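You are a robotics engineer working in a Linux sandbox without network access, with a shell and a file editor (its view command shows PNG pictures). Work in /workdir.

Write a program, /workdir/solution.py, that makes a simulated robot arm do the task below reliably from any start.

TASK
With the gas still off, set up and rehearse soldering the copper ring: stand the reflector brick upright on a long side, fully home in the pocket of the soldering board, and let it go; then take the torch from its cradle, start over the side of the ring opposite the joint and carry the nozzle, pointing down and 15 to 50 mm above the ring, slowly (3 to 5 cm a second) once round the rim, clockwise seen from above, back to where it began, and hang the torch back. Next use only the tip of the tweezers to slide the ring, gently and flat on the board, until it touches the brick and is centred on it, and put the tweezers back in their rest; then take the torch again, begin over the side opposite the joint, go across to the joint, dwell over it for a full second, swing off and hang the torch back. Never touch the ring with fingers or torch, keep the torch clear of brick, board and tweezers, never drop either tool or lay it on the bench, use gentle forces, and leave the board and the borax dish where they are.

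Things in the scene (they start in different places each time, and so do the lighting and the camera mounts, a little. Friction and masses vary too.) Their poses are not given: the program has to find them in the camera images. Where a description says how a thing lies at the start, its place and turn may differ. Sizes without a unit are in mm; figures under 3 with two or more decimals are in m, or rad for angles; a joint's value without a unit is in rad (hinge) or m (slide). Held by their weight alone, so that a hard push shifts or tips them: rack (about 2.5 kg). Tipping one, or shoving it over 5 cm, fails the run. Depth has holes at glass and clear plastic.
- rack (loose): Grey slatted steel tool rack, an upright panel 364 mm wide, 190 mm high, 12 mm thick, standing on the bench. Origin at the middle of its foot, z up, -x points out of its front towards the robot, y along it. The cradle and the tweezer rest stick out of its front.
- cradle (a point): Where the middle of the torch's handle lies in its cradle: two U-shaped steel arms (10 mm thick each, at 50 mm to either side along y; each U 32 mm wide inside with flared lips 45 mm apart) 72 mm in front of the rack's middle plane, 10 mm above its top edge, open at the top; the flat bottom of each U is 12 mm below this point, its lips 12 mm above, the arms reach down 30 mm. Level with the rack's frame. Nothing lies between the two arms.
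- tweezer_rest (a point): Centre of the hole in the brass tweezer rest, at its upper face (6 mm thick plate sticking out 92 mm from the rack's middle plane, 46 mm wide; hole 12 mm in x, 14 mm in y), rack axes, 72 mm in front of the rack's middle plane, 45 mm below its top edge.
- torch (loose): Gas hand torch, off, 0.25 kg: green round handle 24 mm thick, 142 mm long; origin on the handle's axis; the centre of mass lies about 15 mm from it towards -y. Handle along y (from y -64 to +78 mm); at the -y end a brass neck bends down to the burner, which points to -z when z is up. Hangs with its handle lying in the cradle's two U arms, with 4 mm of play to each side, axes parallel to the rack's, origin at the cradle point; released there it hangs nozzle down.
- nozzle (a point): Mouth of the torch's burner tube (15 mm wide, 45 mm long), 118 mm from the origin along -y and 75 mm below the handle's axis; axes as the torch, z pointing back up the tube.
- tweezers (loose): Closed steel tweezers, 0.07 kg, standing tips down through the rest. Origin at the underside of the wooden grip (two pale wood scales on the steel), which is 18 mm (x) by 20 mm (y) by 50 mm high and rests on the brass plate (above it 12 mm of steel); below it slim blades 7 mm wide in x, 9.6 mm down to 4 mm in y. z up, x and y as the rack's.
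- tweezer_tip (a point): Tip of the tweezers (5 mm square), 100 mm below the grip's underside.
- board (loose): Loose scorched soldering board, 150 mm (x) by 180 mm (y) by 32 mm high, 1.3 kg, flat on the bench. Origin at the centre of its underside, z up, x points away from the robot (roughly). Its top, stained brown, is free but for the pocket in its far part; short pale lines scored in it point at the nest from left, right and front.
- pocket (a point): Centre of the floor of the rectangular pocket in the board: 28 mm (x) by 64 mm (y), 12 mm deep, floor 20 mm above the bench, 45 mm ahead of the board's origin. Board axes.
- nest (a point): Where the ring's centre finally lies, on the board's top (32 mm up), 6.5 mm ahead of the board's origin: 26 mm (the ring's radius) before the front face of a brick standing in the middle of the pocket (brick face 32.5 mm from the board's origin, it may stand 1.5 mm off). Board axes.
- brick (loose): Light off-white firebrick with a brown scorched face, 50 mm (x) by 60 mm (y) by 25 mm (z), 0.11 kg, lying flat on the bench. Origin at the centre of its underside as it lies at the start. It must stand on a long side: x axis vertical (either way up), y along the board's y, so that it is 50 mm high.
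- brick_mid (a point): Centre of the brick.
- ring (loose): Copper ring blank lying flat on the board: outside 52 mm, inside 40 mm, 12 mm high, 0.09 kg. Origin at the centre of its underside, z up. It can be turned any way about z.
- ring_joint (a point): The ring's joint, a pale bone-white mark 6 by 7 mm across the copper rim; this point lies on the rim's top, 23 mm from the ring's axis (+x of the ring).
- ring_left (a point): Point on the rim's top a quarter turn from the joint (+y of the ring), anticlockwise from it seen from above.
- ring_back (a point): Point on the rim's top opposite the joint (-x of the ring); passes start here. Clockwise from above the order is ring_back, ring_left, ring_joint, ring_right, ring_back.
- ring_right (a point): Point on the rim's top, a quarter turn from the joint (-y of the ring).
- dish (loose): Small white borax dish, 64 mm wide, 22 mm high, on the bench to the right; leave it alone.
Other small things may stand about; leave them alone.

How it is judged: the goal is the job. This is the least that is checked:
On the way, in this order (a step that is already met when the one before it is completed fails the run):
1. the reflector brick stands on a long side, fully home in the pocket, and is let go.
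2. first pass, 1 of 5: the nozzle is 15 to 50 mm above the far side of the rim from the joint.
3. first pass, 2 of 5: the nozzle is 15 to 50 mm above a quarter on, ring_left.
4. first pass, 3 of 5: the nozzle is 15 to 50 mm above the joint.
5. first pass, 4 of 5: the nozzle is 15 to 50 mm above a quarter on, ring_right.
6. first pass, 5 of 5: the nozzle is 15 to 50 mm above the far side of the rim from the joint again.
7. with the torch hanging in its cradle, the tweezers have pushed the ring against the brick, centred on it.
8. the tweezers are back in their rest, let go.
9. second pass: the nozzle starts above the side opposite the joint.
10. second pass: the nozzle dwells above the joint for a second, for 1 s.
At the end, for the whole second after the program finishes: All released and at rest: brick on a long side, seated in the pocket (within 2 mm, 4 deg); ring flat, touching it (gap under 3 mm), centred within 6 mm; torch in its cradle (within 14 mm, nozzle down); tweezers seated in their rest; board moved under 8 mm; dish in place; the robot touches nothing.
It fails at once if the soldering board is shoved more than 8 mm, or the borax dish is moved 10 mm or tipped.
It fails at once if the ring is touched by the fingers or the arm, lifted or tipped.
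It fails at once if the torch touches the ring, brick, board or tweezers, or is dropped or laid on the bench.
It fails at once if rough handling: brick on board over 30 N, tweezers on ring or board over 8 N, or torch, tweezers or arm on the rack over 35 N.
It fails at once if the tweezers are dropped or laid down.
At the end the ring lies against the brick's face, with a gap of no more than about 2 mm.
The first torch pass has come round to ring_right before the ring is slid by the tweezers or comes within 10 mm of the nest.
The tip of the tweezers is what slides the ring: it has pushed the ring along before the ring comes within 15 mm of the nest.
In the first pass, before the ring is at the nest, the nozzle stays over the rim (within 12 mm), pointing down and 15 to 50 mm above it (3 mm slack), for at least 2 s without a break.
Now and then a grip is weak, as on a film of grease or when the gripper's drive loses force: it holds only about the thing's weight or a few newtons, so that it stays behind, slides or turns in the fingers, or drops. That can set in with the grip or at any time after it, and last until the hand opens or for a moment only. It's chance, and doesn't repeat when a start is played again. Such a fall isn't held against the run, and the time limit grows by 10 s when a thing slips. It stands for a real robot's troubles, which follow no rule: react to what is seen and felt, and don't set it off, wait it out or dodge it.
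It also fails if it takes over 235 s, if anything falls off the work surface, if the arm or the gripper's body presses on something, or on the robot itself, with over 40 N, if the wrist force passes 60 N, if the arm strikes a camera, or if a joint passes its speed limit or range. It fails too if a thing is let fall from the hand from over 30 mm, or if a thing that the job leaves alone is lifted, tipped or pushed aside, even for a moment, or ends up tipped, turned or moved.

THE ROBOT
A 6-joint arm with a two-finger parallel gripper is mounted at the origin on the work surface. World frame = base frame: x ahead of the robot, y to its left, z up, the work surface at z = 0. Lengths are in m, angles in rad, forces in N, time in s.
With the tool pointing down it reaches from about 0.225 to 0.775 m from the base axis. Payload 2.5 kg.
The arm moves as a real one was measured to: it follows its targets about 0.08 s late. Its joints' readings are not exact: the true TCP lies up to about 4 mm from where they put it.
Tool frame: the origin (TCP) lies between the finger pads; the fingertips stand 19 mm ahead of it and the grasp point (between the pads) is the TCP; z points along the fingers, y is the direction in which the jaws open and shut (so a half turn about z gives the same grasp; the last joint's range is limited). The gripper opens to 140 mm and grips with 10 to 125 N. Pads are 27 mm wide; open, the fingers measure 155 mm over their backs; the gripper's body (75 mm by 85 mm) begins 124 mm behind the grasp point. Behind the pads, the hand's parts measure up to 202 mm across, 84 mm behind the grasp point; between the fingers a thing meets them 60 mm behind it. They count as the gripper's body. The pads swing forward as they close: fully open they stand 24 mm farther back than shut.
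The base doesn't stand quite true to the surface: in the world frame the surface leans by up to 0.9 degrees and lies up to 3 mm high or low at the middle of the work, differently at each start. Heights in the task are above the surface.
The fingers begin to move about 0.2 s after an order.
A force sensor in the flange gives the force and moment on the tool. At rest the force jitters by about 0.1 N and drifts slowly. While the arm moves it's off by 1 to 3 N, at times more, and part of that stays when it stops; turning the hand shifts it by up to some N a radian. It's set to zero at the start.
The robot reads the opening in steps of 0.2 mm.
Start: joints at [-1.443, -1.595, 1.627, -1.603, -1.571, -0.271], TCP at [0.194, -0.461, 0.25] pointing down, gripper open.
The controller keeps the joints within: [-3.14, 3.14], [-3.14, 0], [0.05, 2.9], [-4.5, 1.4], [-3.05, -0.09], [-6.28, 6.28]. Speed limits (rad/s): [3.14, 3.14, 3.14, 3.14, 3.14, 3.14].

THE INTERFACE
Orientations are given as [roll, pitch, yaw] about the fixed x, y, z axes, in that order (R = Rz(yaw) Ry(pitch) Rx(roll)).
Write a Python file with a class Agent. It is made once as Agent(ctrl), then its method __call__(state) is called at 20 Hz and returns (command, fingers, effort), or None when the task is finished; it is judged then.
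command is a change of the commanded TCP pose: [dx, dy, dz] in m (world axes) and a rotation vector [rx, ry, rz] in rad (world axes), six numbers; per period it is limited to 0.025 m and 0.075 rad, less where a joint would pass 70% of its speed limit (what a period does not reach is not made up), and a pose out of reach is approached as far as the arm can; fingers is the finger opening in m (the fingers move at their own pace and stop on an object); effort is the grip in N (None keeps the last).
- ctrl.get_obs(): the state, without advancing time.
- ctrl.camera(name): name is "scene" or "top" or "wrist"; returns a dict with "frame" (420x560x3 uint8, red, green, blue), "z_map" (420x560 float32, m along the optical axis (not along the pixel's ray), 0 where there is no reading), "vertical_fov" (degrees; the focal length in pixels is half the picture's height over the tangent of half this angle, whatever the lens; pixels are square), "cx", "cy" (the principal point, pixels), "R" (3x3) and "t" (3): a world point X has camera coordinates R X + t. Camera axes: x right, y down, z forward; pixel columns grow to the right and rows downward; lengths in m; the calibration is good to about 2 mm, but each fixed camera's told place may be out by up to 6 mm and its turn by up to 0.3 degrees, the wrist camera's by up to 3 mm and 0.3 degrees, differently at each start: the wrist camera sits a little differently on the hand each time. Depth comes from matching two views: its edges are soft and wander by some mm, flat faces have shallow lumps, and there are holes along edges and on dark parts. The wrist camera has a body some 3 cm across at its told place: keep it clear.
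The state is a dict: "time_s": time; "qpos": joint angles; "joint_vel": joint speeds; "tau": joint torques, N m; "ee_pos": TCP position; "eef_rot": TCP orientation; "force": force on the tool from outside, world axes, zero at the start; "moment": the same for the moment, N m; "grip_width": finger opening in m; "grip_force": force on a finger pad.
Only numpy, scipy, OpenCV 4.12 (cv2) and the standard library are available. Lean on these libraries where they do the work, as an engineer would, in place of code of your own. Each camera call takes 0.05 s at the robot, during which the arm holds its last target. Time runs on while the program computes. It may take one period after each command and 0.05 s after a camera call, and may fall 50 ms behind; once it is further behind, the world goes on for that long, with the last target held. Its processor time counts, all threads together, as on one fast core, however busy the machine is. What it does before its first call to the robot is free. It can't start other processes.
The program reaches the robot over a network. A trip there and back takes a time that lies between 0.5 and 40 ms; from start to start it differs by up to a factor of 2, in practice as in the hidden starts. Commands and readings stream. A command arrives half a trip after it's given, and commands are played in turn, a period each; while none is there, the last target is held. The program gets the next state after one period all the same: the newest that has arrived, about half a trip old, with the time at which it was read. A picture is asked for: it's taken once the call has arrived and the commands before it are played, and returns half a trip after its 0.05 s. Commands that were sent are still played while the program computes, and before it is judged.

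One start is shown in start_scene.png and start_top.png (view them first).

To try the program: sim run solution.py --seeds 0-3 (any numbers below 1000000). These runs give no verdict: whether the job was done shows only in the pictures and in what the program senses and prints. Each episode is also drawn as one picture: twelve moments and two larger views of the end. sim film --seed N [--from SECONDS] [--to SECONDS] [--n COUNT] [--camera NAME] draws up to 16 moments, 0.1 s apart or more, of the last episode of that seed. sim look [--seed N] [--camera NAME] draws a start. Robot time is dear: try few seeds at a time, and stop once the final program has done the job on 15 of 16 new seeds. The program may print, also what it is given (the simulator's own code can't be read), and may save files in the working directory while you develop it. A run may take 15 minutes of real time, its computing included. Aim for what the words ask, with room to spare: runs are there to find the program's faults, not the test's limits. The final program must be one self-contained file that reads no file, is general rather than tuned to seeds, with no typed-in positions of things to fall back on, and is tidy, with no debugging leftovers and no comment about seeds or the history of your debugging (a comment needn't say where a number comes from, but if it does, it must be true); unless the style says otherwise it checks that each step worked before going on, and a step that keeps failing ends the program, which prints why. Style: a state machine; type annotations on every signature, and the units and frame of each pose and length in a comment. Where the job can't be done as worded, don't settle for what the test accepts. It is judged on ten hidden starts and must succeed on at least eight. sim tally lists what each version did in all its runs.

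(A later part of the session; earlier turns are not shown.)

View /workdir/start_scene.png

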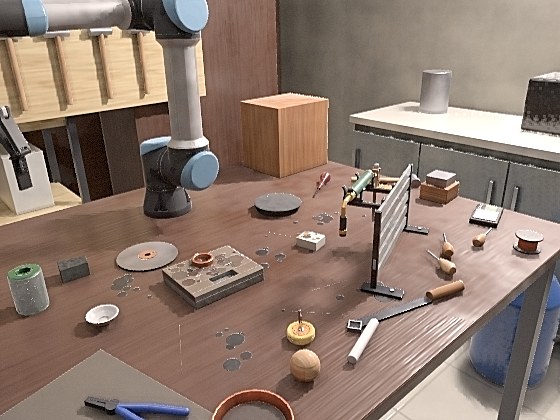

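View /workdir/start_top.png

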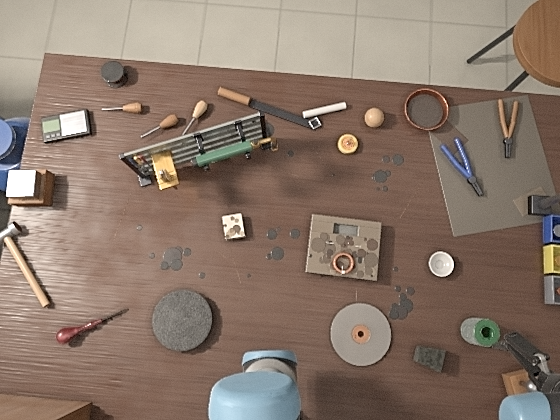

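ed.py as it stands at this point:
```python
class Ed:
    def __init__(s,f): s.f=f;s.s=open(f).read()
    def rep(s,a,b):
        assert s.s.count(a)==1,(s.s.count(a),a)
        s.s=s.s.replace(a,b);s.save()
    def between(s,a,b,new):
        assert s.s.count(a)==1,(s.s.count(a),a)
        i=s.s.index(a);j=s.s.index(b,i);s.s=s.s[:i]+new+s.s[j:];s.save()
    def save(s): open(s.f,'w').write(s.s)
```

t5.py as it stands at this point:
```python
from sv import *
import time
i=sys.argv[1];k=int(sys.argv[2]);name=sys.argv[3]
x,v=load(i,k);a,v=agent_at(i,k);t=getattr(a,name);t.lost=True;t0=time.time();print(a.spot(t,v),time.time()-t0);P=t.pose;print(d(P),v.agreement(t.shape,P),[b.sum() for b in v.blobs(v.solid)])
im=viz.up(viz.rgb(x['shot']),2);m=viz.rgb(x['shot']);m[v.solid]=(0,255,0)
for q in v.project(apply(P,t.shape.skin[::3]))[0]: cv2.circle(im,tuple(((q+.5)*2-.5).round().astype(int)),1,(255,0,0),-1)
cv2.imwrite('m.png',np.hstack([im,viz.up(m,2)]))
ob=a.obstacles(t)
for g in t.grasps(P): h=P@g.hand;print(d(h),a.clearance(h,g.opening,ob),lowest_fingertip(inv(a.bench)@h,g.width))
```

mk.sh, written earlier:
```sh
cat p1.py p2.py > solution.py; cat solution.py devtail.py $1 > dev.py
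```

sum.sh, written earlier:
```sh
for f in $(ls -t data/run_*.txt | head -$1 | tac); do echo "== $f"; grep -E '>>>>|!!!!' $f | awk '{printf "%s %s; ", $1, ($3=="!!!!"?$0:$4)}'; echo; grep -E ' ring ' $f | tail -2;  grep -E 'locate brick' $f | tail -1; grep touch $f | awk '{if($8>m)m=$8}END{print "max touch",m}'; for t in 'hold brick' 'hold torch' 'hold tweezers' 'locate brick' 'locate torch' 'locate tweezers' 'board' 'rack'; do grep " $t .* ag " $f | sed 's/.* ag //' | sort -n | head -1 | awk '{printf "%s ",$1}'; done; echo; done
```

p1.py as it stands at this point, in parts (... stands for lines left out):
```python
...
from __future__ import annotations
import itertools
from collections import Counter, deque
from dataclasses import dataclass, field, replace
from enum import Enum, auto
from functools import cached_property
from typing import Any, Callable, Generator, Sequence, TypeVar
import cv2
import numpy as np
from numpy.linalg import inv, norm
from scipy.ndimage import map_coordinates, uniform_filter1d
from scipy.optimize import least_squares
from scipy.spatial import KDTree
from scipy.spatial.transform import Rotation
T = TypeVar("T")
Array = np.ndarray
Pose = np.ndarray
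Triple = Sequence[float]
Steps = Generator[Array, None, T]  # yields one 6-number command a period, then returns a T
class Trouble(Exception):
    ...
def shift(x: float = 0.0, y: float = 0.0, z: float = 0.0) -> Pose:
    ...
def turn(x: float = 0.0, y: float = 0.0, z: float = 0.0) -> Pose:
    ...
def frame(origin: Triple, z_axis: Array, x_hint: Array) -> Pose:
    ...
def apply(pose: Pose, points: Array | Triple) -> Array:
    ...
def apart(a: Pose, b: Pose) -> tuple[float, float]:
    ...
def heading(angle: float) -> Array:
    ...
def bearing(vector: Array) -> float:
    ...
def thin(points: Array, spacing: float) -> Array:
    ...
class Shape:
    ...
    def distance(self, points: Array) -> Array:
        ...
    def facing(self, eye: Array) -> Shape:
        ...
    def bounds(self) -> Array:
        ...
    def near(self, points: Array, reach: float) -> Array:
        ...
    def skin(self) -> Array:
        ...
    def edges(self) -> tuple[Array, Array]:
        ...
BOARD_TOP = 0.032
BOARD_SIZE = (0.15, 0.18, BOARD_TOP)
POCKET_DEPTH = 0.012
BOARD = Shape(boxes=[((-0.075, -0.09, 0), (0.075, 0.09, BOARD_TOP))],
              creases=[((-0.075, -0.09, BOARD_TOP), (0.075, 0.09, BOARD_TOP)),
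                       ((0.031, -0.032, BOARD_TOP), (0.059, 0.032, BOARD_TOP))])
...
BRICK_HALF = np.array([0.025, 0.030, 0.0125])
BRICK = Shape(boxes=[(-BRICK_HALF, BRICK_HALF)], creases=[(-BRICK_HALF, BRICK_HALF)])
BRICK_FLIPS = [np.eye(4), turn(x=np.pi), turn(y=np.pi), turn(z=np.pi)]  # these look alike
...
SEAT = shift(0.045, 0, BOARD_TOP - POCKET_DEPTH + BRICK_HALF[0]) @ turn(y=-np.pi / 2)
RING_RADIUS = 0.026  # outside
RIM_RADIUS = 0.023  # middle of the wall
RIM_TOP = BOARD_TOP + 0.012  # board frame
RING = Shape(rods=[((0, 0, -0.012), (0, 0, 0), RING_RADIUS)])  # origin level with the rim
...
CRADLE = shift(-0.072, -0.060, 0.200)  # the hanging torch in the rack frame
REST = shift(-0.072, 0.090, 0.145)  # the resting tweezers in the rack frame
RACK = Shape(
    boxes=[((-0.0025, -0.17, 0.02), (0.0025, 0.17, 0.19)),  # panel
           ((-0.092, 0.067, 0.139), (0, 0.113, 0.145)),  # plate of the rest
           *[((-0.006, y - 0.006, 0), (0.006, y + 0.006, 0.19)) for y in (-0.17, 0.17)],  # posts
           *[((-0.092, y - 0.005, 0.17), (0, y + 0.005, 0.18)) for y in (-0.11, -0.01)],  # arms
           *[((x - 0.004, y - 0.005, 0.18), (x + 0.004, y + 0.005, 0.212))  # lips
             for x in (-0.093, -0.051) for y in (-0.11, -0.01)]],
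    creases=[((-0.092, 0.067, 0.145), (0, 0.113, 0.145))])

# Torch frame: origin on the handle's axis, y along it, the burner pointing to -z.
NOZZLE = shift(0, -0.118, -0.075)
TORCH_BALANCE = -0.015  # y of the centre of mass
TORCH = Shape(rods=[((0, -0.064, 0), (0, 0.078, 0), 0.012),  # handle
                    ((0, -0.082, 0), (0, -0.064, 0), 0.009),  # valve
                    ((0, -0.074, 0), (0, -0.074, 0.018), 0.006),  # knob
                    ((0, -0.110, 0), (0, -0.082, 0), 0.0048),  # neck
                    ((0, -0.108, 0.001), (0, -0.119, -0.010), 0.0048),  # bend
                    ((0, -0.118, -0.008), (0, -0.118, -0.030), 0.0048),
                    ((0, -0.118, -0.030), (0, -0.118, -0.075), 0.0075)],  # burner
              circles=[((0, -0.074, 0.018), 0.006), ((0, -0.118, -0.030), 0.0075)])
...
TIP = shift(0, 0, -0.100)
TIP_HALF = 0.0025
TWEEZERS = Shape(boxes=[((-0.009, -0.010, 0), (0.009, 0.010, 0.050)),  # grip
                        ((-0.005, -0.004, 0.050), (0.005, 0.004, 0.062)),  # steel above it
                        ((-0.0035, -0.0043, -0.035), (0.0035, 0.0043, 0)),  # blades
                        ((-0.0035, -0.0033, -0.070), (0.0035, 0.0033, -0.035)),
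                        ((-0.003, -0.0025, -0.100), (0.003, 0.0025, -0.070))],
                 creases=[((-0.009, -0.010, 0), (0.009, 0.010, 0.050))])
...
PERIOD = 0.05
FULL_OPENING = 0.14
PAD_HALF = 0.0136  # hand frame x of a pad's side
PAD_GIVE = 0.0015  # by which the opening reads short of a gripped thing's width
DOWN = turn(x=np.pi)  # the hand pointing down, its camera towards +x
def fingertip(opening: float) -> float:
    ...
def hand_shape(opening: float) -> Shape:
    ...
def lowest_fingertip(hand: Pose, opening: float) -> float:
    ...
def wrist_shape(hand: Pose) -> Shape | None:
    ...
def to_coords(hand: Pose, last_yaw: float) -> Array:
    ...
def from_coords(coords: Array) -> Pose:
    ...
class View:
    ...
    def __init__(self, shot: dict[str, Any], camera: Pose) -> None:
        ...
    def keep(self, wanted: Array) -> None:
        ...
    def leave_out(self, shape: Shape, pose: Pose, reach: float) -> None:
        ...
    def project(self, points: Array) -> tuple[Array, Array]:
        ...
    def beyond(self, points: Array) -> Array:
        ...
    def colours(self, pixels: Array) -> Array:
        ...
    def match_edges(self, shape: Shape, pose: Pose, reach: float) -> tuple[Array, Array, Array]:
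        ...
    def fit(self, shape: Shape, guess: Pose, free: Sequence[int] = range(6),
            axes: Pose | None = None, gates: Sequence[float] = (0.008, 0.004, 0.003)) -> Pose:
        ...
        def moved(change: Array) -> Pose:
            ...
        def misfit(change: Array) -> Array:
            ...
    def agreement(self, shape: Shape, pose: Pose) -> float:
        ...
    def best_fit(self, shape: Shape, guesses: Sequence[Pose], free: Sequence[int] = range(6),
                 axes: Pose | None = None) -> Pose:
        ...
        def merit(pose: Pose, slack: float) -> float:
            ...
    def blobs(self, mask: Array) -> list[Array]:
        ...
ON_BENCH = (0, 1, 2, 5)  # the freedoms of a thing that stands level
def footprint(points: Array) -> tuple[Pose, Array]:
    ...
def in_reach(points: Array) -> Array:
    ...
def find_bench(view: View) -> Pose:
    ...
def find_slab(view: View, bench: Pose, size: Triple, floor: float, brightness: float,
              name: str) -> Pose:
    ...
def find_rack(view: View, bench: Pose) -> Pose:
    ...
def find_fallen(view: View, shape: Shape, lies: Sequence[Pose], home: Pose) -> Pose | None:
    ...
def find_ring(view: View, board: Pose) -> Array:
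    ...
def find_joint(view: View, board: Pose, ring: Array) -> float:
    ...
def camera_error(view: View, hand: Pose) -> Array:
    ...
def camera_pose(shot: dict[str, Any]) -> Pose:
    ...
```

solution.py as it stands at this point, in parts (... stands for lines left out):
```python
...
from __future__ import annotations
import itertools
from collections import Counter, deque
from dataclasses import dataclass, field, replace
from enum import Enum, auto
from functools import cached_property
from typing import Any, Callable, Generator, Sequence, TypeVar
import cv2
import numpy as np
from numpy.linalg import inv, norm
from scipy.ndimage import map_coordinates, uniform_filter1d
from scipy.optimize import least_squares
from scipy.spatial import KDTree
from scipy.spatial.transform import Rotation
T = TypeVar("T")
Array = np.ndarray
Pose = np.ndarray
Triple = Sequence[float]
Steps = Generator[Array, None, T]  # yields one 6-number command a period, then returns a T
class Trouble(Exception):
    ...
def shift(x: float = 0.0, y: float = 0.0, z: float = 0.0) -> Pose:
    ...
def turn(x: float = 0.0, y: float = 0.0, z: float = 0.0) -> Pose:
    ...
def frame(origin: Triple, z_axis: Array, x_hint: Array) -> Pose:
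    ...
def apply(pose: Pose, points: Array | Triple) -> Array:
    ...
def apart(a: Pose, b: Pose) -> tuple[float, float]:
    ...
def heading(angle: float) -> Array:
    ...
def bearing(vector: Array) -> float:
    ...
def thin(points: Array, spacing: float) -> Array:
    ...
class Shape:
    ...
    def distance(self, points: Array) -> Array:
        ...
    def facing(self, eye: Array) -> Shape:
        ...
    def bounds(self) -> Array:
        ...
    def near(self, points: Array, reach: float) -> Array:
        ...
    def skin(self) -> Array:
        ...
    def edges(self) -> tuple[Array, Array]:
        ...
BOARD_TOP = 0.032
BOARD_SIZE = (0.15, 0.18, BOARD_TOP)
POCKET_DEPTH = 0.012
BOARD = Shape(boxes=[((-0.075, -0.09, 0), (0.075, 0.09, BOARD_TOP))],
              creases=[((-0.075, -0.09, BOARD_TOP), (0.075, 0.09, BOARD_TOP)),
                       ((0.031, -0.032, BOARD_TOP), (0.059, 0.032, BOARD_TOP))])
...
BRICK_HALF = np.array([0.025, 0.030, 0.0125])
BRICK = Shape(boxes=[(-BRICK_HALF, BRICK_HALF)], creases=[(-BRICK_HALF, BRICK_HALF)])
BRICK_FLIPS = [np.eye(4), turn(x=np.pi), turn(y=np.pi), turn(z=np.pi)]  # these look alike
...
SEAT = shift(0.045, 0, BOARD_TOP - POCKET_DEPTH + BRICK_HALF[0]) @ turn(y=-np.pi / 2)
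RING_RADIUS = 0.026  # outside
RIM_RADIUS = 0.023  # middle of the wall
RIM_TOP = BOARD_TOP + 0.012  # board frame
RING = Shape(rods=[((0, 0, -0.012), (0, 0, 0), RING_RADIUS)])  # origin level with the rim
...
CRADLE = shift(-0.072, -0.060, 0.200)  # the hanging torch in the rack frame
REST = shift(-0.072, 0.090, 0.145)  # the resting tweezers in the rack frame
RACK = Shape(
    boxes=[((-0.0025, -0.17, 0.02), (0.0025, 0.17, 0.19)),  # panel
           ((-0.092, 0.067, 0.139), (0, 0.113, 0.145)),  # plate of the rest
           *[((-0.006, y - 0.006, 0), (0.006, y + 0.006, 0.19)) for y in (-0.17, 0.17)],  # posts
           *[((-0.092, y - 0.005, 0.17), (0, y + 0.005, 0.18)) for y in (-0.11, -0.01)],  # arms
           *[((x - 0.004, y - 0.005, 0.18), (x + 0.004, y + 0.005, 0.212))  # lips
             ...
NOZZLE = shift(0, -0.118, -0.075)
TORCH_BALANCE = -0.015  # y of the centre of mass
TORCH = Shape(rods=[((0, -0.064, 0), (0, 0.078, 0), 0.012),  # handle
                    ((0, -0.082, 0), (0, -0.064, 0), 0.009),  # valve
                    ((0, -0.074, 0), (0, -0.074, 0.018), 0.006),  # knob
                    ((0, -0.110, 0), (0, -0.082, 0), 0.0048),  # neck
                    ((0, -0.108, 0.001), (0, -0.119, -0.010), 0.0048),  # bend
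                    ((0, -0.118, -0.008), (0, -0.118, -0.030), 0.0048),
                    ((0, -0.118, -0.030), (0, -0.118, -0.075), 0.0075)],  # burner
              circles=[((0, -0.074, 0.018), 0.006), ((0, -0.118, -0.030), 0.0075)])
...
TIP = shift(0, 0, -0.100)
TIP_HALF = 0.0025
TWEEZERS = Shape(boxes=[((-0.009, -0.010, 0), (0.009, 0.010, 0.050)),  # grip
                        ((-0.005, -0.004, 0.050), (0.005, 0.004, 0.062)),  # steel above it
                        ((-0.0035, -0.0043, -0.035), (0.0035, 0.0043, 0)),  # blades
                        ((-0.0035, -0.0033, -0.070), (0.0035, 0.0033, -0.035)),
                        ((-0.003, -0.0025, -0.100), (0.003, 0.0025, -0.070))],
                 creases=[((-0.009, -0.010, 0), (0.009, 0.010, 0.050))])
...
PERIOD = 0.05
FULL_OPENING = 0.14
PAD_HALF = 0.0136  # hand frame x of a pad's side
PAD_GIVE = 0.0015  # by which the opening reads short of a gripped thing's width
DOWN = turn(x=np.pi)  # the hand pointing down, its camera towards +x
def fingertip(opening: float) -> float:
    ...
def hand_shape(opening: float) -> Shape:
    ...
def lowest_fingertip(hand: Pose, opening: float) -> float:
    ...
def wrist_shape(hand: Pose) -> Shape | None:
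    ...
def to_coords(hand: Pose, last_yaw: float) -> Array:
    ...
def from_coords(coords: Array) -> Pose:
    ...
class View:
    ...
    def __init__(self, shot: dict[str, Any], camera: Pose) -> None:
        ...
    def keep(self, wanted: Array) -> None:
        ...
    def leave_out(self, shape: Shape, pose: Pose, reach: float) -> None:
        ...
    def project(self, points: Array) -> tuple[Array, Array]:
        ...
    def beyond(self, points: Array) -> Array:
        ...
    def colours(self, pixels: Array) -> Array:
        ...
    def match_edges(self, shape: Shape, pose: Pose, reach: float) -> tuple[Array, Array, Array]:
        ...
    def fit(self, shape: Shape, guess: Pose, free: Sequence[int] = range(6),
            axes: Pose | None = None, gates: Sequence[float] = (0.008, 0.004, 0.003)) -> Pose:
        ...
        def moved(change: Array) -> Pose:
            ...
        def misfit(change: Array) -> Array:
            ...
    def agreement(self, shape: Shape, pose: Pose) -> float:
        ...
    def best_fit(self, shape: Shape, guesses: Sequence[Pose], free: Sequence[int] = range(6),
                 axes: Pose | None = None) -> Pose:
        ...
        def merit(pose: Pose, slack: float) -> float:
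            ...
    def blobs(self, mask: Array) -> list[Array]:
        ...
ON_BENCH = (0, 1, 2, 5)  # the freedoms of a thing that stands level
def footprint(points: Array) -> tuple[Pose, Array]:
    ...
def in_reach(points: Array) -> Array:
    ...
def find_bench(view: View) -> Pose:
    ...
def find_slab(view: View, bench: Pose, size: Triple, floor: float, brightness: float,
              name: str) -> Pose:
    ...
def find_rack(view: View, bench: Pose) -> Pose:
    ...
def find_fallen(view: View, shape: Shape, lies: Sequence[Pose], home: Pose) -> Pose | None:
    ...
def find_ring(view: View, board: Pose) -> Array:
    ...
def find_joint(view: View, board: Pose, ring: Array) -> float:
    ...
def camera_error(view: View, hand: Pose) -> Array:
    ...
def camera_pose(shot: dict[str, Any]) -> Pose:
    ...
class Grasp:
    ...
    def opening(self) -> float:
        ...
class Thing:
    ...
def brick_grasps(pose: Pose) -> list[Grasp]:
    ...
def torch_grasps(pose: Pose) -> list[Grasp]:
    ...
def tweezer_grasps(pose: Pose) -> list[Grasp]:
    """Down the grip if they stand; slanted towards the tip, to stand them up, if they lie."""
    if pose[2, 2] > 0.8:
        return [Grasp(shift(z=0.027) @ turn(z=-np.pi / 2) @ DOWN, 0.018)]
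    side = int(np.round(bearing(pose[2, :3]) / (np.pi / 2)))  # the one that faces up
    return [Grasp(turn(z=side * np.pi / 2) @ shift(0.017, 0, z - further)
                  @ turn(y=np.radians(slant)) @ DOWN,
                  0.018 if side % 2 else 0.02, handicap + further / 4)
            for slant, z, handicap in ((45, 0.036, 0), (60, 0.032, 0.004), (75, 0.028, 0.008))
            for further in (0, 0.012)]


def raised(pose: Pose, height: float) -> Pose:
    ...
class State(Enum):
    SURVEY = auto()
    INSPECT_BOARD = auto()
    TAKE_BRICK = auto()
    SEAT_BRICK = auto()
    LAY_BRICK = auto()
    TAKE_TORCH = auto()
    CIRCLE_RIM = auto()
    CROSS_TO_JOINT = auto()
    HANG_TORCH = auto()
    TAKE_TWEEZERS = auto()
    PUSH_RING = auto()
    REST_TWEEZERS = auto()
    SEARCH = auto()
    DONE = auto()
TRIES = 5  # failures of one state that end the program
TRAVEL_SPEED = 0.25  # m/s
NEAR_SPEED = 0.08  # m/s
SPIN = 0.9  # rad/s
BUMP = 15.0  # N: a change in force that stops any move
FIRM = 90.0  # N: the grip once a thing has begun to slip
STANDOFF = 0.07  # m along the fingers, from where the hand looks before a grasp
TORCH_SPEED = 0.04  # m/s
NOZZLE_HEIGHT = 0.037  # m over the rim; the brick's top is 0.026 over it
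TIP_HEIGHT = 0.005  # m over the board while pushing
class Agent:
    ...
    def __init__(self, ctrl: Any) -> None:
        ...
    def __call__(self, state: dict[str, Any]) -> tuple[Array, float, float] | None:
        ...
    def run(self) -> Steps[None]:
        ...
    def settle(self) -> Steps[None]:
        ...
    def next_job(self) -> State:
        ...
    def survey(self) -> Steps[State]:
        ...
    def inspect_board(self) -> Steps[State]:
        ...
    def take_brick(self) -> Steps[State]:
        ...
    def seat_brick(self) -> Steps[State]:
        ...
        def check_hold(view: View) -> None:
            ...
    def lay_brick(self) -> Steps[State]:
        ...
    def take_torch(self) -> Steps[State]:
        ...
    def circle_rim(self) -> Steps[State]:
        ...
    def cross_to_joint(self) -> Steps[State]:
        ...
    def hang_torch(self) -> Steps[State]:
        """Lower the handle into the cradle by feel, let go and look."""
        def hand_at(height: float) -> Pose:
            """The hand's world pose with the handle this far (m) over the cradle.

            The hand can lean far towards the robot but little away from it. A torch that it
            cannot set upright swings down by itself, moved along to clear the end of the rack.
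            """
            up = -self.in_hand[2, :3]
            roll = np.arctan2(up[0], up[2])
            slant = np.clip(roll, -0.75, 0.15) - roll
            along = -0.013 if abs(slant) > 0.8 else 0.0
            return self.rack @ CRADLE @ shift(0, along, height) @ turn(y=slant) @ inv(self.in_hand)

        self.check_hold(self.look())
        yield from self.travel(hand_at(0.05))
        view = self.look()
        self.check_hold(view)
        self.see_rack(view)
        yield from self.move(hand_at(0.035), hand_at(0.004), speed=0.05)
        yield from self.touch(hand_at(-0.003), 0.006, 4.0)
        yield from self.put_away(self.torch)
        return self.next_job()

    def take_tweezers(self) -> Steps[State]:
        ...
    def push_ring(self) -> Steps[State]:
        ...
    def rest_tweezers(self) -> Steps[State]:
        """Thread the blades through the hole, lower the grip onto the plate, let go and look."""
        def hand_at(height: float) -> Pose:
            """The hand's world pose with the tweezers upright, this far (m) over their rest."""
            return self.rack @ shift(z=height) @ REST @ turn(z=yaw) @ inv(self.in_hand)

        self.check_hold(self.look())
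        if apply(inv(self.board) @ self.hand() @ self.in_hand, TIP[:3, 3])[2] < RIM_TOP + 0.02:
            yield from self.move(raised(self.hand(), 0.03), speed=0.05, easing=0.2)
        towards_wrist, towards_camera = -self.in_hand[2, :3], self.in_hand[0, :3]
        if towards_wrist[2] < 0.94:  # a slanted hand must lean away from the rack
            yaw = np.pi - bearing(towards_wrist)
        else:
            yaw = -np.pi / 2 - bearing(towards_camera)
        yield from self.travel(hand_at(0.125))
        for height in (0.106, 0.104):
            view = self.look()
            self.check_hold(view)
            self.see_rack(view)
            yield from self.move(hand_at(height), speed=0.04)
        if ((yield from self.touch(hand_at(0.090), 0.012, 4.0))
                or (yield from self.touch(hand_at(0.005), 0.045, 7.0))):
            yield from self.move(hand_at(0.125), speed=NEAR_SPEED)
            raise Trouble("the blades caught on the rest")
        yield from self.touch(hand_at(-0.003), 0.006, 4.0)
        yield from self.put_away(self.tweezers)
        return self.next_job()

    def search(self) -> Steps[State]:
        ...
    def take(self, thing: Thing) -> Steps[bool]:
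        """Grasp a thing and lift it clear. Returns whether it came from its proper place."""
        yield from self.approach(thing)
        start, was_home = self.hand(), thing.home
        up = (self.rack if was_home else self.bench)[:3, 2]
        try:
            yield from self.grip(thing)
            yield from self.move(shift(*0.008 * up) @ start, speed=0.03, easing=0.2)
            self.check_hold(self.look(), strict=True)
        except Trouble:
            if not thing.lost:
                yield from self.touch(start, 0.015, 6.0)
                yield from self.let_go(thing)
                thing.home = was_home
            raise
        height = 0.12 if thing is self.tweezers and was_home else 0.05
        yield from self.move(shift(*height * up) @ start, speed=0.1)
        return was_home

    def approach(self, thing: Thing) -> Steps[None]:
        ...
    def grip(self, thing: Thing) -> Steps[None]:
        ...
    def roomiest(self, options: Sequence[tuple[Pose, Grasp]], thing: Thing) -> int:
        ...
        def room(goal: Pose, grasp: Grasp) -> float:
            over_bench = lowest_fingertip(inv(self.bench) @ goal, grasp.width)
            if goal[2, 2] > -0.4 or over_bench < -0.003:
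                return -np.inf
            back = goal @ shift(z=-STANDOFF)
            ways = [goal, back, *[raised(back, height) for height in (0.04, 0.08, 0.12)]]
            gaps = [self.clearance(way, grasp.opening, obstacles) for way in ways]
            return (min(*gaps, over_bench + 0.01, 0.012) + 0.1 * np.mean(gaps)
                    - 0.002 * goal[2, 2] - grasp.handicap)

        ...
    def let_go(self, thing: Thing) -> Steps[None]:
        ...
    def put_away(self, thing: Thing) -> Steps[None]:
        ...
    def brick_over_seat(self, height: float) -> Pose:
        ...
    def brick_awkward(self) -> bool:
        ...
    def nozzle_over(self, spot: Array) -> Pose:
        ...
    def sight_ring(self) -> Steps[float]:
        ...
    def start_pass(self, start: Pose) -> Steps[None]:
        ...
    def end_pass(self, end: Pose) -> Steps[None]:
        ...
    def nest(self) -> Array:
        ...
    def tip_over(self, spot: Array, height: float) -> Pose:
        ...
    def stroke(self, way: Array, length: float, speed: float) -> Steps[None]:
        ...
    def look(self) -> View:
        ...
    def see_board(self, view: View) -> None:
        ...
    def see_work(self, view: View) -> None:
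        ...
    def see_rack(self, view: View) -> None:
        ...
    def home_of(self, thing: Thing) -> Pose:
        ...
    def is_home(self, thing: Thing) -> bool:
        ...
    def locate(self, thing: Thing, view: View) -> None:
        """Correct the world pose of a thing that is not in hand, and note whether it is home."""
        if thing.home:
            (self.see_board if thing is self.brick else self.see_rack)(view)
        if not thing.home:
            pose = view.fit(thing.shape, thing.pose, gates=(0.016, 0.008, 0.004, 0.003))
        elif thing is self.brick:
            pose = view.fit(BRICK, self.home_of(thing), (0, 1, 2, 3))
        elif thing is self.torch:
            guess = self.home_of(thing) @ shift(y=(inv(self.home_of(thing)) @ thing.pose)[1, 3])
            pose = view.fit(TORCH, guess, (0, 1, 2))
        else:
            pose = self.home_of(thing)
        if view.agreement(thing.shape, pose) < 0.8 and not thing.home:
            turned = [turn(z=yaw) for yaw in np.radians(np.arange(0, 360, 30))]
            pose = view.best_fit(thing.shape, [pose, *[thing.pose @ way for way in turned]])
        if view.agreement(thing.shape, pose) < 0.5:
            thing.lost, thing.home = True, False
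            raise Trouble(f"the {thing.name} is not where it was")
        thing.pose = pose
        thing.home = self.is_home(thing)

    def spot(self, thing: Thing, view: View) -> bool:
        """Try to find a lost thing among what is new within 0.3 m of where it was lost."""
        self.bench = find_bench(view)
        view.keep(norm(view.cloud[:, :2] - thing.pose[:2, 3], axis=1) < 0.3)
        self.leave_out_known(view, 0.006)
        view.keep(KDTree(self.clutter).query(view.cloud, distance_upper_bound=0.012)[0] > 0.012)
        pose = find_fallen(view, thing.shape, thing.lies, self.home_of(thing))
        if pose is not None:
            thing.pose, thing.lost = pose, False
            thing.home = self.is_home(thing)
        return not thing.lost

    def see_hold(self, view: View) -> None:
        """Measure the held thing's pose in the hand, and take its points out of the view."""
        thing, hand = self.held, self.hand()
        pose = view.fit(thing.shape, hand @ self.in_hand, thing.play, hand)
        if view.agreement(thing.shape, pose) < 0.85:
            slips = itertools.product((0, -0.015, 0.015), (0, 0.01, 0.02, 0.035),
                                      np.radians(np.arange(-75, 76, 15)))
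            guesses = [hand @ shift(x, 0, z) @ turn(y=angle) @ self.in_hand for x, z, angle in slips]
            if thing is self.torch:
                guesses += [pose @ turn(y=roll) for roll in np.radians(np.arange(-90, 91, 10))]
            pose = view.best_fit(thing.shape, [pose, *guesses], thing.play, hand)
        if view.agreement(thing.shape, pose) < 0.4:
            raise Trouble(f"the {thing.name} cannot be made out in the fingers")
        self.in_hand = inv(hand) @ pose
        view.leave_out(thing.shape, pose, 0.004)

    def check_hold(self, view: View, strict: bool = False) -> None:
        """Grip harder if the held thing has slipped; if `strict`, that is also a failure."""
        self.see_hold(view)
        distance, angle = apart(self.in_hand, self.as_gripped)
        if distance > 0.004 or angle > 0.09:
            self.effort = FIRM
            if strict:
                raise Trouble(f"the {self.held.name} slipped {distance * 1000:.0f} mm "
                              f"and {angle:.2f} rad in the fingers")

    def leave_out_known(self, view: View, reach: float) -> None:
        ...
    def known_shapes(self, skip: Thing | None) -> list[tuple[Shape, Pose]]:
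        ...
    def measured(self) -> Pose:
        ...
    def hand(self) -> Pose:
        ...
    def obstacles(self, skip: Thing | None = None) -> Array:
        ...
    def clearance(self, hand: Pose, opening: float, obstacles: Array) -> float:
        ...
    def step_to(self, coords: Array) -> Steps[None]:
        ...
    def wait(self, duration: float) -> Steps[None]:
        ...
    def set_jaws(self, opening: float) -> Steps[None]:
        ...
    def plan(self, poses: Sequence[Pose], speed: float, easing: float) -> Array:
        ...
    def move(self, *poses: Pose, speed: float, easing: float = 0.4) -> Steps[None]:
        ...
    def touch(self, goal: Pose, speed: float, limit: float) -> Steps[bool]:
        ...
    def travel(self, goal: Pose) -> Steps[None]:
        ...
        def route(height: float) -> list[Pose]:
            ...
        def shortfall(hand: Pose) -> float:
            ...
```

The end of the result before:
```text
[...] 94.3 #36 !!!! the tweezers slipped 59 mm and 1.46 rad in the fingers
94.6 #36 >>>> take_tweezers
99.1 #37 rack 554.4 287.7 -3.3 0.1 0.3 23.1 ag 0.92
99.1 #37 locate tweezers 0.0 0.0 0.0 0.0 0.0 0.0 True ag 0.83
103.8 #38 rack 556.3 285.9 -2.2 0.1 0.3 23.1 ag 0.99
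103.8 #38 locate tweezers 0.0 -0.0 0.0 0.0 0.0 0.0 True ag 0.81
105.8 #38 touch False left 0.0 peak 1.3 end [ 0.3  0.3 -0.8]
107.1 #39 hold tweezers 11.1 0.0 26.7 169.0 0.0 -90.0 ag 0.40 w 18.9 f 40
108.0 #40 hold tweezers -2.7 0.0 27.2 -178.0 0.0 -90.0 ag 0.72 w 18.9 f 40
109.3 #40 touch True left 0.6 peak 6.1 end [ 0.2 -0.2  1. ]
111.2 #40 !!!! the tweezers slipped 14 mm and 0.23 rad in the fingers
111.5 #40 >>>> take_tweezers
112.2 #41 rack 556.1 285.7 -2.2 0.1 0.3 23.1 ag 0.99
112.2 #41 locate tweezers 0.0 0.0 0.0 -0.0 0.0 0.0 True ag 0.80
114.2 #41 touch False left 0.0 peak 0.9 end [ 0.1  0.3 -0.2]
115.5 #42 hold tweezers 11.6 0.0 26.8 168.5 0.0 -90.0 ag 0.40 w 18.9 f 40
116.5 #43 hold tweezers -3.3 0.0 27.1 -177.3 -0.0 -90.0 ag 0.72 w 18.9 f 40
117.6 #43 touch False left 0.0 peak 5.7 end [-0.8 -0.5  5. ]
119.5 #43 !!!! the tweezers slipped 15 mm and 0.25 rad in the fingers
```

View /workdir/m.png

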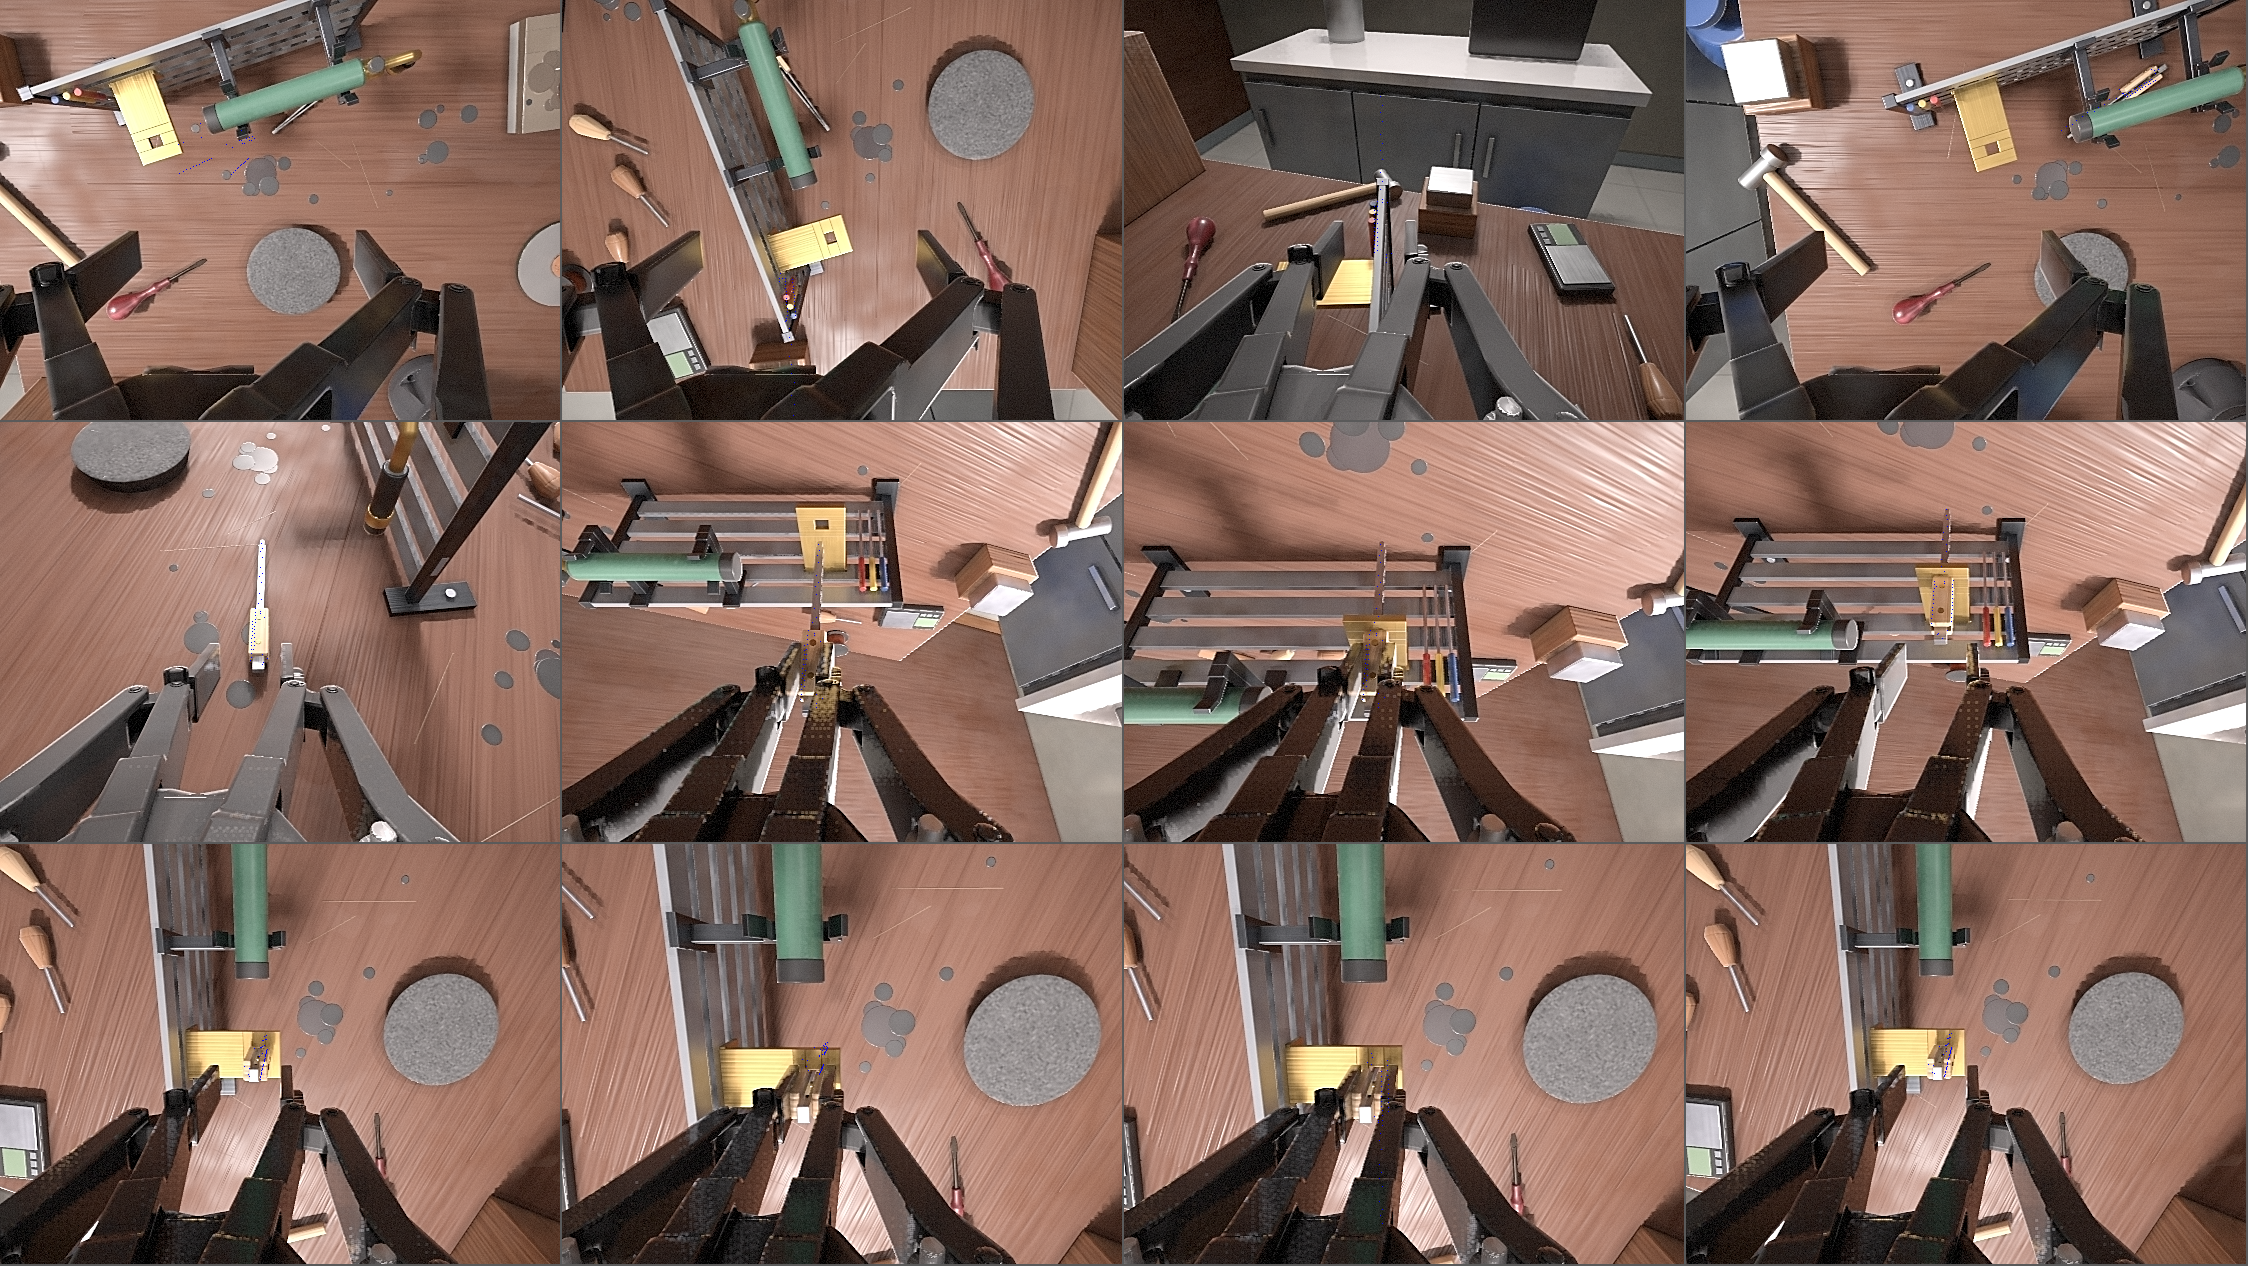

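```bash
cd /workdir; python3 - <<'E'
from ed import *
e=Ed('p2.py')
e.rep('''        else:
            pose = self.home_of(thing)
''','''        else:  # tweezers that were picked up from a fall may rest a quarter turn round
            crosswise = abs(thing.pose[:3, 0] @ self.rack[:3, 1]) > 0.7
            pose = self.home_of(thing) @ turn(z=crosswise * np.pi / 2)
''')
e.rep("        thing.pose, thing.home = self.home_of(thing), True\n","") if 0 else None
e.between("        if view.agreement(thing.shape, pose) < 0.85:","        self.in_hand = inv(hand) @ pose",'''        if view.agreement(thing.shape, pose) < 0.85:
            pose = self.refind_in_hand(view, pose)
        if view.agreement(thing.shape, pose) < 0.4:
            raise Trouble(f"the {thing.name} cannot be made out in the fingers")
''')
e.rep("    def check_hold(self, view: View, strict",'''    def refind_in_hand(self, view: View, doubtful: Pose) -> Pose:
        """A world pose for the held thing after a large slip, if one fits clearly better."""
        thing, hand = self.held, self.hand()
        for shape, pose in self.known_shapes(thing):
            view.leave_out(shape, pose, 0.002)
        slips = itertools.product((0, -0.015, 0.015), (0, 0.01, 0.02, 0.035),
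                                  np.radians(np.arange(-75, 76, 15)))
        guesses = [hand @ shift(x, 0, z) @ turn(y=angle) @ self.in_hand for x, z, angle in slips]
        if thing is self.torch:
            guesses += [doubtful @ turn(y=roll) for roll in np.radians(np.arange(-90, 91, 10))]
        pose = view.best_fit(thing.shape, guesses, thing.play, hand)
        between_pads = np.c_[np.zeros((7, 2)), np.linspace(-0.04, 0.018, 7)]
        gripped = thing.shape.distance(apply(inv(pose) @ hand, between_pads)).min() < 0.008
        gain = view.agreement(thing.shape, pose) - view.agreement(thing.shape, doubtful)
        return pose if gripped and gain > 0.08 else doubtful

    def check_hold(self, view: View, strict''')
e.rep('''        self.leave_out_known(view, 0.006)
''','''        self.leave_out_known(view, 0.006)
        view.keep((view.cloud[:, 2] < 0.1)
                  | thing.shape.near(apply(inv(self.home_of(thing)), view.cloud), 0.03))
''')
e.rep('''"""Try to find a lost thing among what is new within 0.3 m of where it was lost."""''','''"""Look for a lost thing among what is new nearby, low down or about its own place."""''')
e.rep('''        height = 0.12 if thing is self.tweezers and was_home else 0.05
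        yield from self.move(shift(*height * up) @ start, speed=0.1)
        return was_home
''','''        lifted = shift(*(0.125 if thing is self.tweezers and was_home else 0.05) * up) @ start
        yield from self.move(lifted, speed=0.1)
        if was_home and thing is not self.brick:
            yield from self.move(self.before_rack(lifted), speed=0.18)
        return was_home

    def before_rack(self, hand: Pose) -> Pose:
        """A world pose moved out over the open bench, so that no tool is carried over another."""
        return shift(*-0.1 * self.rack[:3, 0]) @ hand

    def bring_to_rack(self, hand: Pose) -> Steps[None]:
        """Carry the held tool to this world pose of the hand, from the front if there is reach."""
        front = self.before_rack(hand)
        if wrist_shape(front) and apart(self.hand(), hand)[0] > 0.14:
            yield from self.travel(front)
        yield from self.travel(hand)
''')
e.rep("yield from self.travel(hand_at(0.05))","yield from self.bring_to_rack(hand_at(0.05))")
e.rep("yield from self.travel(hand_at(0.125))","yield from self.bring_to_rack(hand_at(0.125))")
e.rep('f"the {thing.name} is not where it was"','f"the {thing.name} cannot be seen in the expected place"')
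E
sh mk.sh inj1.py; for k in 25 26; do python3 t5.py 46564 $k tweezers; done
```

```text
True 0.25356578826904297
[503.1 486.7  59.3   2.7  -1.7  26. ] 0.8275862068965517 [np.int64(34)]
[ 502.9  485.2   86.3 -178.3    2.7  -63.9] -0.018714044030609344 0.06135838561749951
True 0.2801346778869629
[ 524.1  201.3   12.9 -123.6   88.  -176.9] 0.9572649572649573 [np.int64(67)]
[ 546.2  172.5   29.2 -177.6  -46.1  125. ] -0.005750950474785854 0.0011016323188018824
[ 539.1  182.1   29.4 -177.6  -46.1  125. ] -0.014236231849024367 0.0013027170051612032
[ 543.8  175.7   29.2 -178.1  -31.1  125.8] -0.018875016330274063 0.0008841785845328971
[ 536.7  185.3   29.5 -178.1  -31.1  125.8] -0.01895344399884327 0.0010852632708922179
[ 541.5  178.9   29.3 -178.3  -16.1  126.3] -0.0189036881747784 0.0022453499021363454
[ 534.3  188.5   29.5 -178.3  -16.1  126.3] -0.018982866743574616 0.002446434588495666
```

```bash
cd /workdir; python3 - <<'E'
from ed import *
e=Ed('p2.py')
e.rep('''        view.keep((view.cloud[:, 2] < 0.1)
''','''        view.leave_out(RACK_FITTINGS, self.rack, 0.002)
        view.keep((view.cloud[:, 2] < 0.1)
''')
e.rep('''            for slant, z, handicap in ((45, 0.036, 0), (60, 0.032, 0.004), (75, 0.028, 0.008))
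''','''            for slant, z, handicap in ((45, 0.036, 0), (30, 0.04, 0.004), (60, 0.032, 0.004),
                                       (75, 0.028, 0.008))
''')
e.rep('''            return (min(*gaps, over_bench''','''            if min(gaps) < -0.002:
                return -np.inf
            return (min(*gaps, over_bench''')
e=Ed('p1.py')
e.rep('''
# Torch frame''','''RACK_FITTINGS = Shape(boxes=[((-0.018, -0.185, 0), (0.01, 0.185, 0.2))])  # all close to the panel

# Torch frame''')
E
sh mk.sh inj1.py; for k in 25 26; do python3 t5.py 46564 $k tweezers; done
rm data/shot_*; sim run dev.py --seeds 7-8; sh sum.sh 2
```

```text
False 0.0408482551574707
[460.  285.6 361.2  -0.4  -0.6  15.1] 0.0 []
[ 459.7  285.7  388.2 -179.4   -0.4  -74.9] 0.06 0.3649777019716465
True 0.23567485809326172
[ 524.1  201.3   12.9 -123.6   88.  -176.9] 0.9572649572649573 [np.int64(67)]
[ 546.2  172.5   29.2 -177.6  -46.1  125. ] -0.005750950474785854 0.0011016323188018824
[ 539.1  182.1   29.4 -177.6  -46.1  125. ] -0.014236231849024367 0.0013027170051612032
[ 548.6  169.2   29.1 -176.6  -61.1  123.8] -0.0006136146430521724 0.002878324129289747
[ 541.5  178.9   29.3 -176.6  -61.1  123.8] -0.003996422015318701 0.0030794088156490713
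[ 543.8  175.7   29.2 -178.1  -31.1  125.8] -0.018875016330274063 0.0008841785845328971
[ 536.7  185.3   29.5 -178.1  -31.1  125.8] -0.01895344399884327 0.0010852632708922179
[ 541.5  178.9   29.3 -178.3  -16.1  126.3] -0.0189036881747784 0.0022453499021363454
[ 534.3  188.5   29.5 -178.3  -16.1  126.3] -0.018982866743574616 0.002446434588495666
seed 7: ran (165.92 s, 3.13 s of it while the program computed)
  peaks (forces smoothed over 0.04 s; joint_speed as a share of its limit): {'wrist_N': 5.02, 'joint_speed': 0.39}
  printed:
    id 46564
    56.7 s, PUSH_RING: the grip on the tweezers went weak
    75.9 s, PUSH_RING: the grip on the tweezers went weak
    76.2 s, REST_TWEEZERS: the tweezers cannot be made out in the fingers
    76.5 s: the tweezers slid out of the fingers
    Done at 164.4 s.
seed 8: ran (73.83 s, 3.38 s of it while the program computed)
  peaks (forces smoothed over 0.04 s; joint_speed as a share of its limit): {'wrist_N': 4.19, 'joint_speed': 0.4}
  printed:
    id 32872
    56.8 s, PUSH_RING: the grip on the tweezers went weak
    57.1 s, REST_TWEEZERS: the tweezers cannot be made out in the fingers
    57.4 s: the tweezers slid out of the fingers
    69.4 s, REST_TWEEZERS: there is no clear way for the hand
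    70.2 s, REST_TWEEZERS: there is no clear way for the hand
    71.1 s, REST_TWEEZERS: there is no clear way for the hand
    71.9 s, REST_TWEEZERS: there is no clear way for the hand
    Giving up: REST_TWEEZERS has failed 5 times.
seed 7 drawn, picture: /workdir/pics/film_24_7.png
seed 8 drawn, picture: /workdir/pics/film_24_8.png
2 run
== data/run_32872.txt
0.0 survey; 0.1 inspect_board; 2.7 take_brick; 10.9 seat_brick; 21.9 take_torch; 30.9 circle_rim; 39.8 hang_torch; 47.2 take_tweezers; 55.5 push_ring; 56.8 56.8 #23 !!!! the grip on the tweezers went weak; 57.1 rest_tweezers; 57.1 57.1 #24 !!!! the tweezers cannot be made out in the fingers; 57.4 search; 60.4 take_tweezers; 68.4 rest_tweezers; 69.4 69.4 #29 !!!! there is no clear way for the hand; 70.2 rest_tweezers; 70.2 70.2 #30 !!!! there is no clear way for the hand; 71.1 rest_tweezers; 71.1 71.1 #31 !!!! there is no clear way for the hand; 71.9 rest_tweezers; 71.9 71.9 #32 !!!! there is no clear way for the hand; 
2.7 #2 ring [-37.    3.2  44. ] togo [-74.1 298.6]
32.5 #15 ring [-37.7   4.   44. ] togo [43.7 -3.9]
32.5 #15 locate brick -0.3 0.1 0.5 0.0 0.0 -0.0 True ag 0.96
max touch 5.6
0.96 0.96 0.00 0.96 0.96 0.88 0.91 0.94 
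== data/run_46564.txt
0.0 survey; 0.1 inspect_board; 2.9 take_brick; 11.6 seat_brick; 22.8 take_torch; 31.9 circle_rim; 40.4 hang_torch; 48.0 take_tweezers; 56.3 push_ring; 56.7 56.7 #23 !!!! the grip on the tweezers went weak; 57.0 rest_tweezers; 67.0 take_tweezers; 74.6 push_ring; 75.9 75.9 #31 !!!! the grip on the tweezers went weak; 76.2 rest_tweezers; 76.2 76.2 #32 !!!! the tweezers cannot be made out in the fingers; 76.5 search; 79.5 take_tweezers; 87.8 rest_tweezers; 101.7 take_tweezers; 113.2 push_ring; 127.7 rest_tweezers; 141.4 take_torch; 148.9 cross_to_joint; 156.3 hang_torch; 
127.7 #49 ring [ 6.   2.2 44. ] togo [-0.1 -2.2]
150.7 #58 ring [ 6.1  2.7 44. ] togo [-0.4 -2.8]
150.7 #58 locate brick -0.4 -0.1 0.8 -0.0 0.0 -0.0 True ag 0.95
max touch 6.2
0.95 0.95 0.00 0.95 0.95 0.82 0.91 0.77
```

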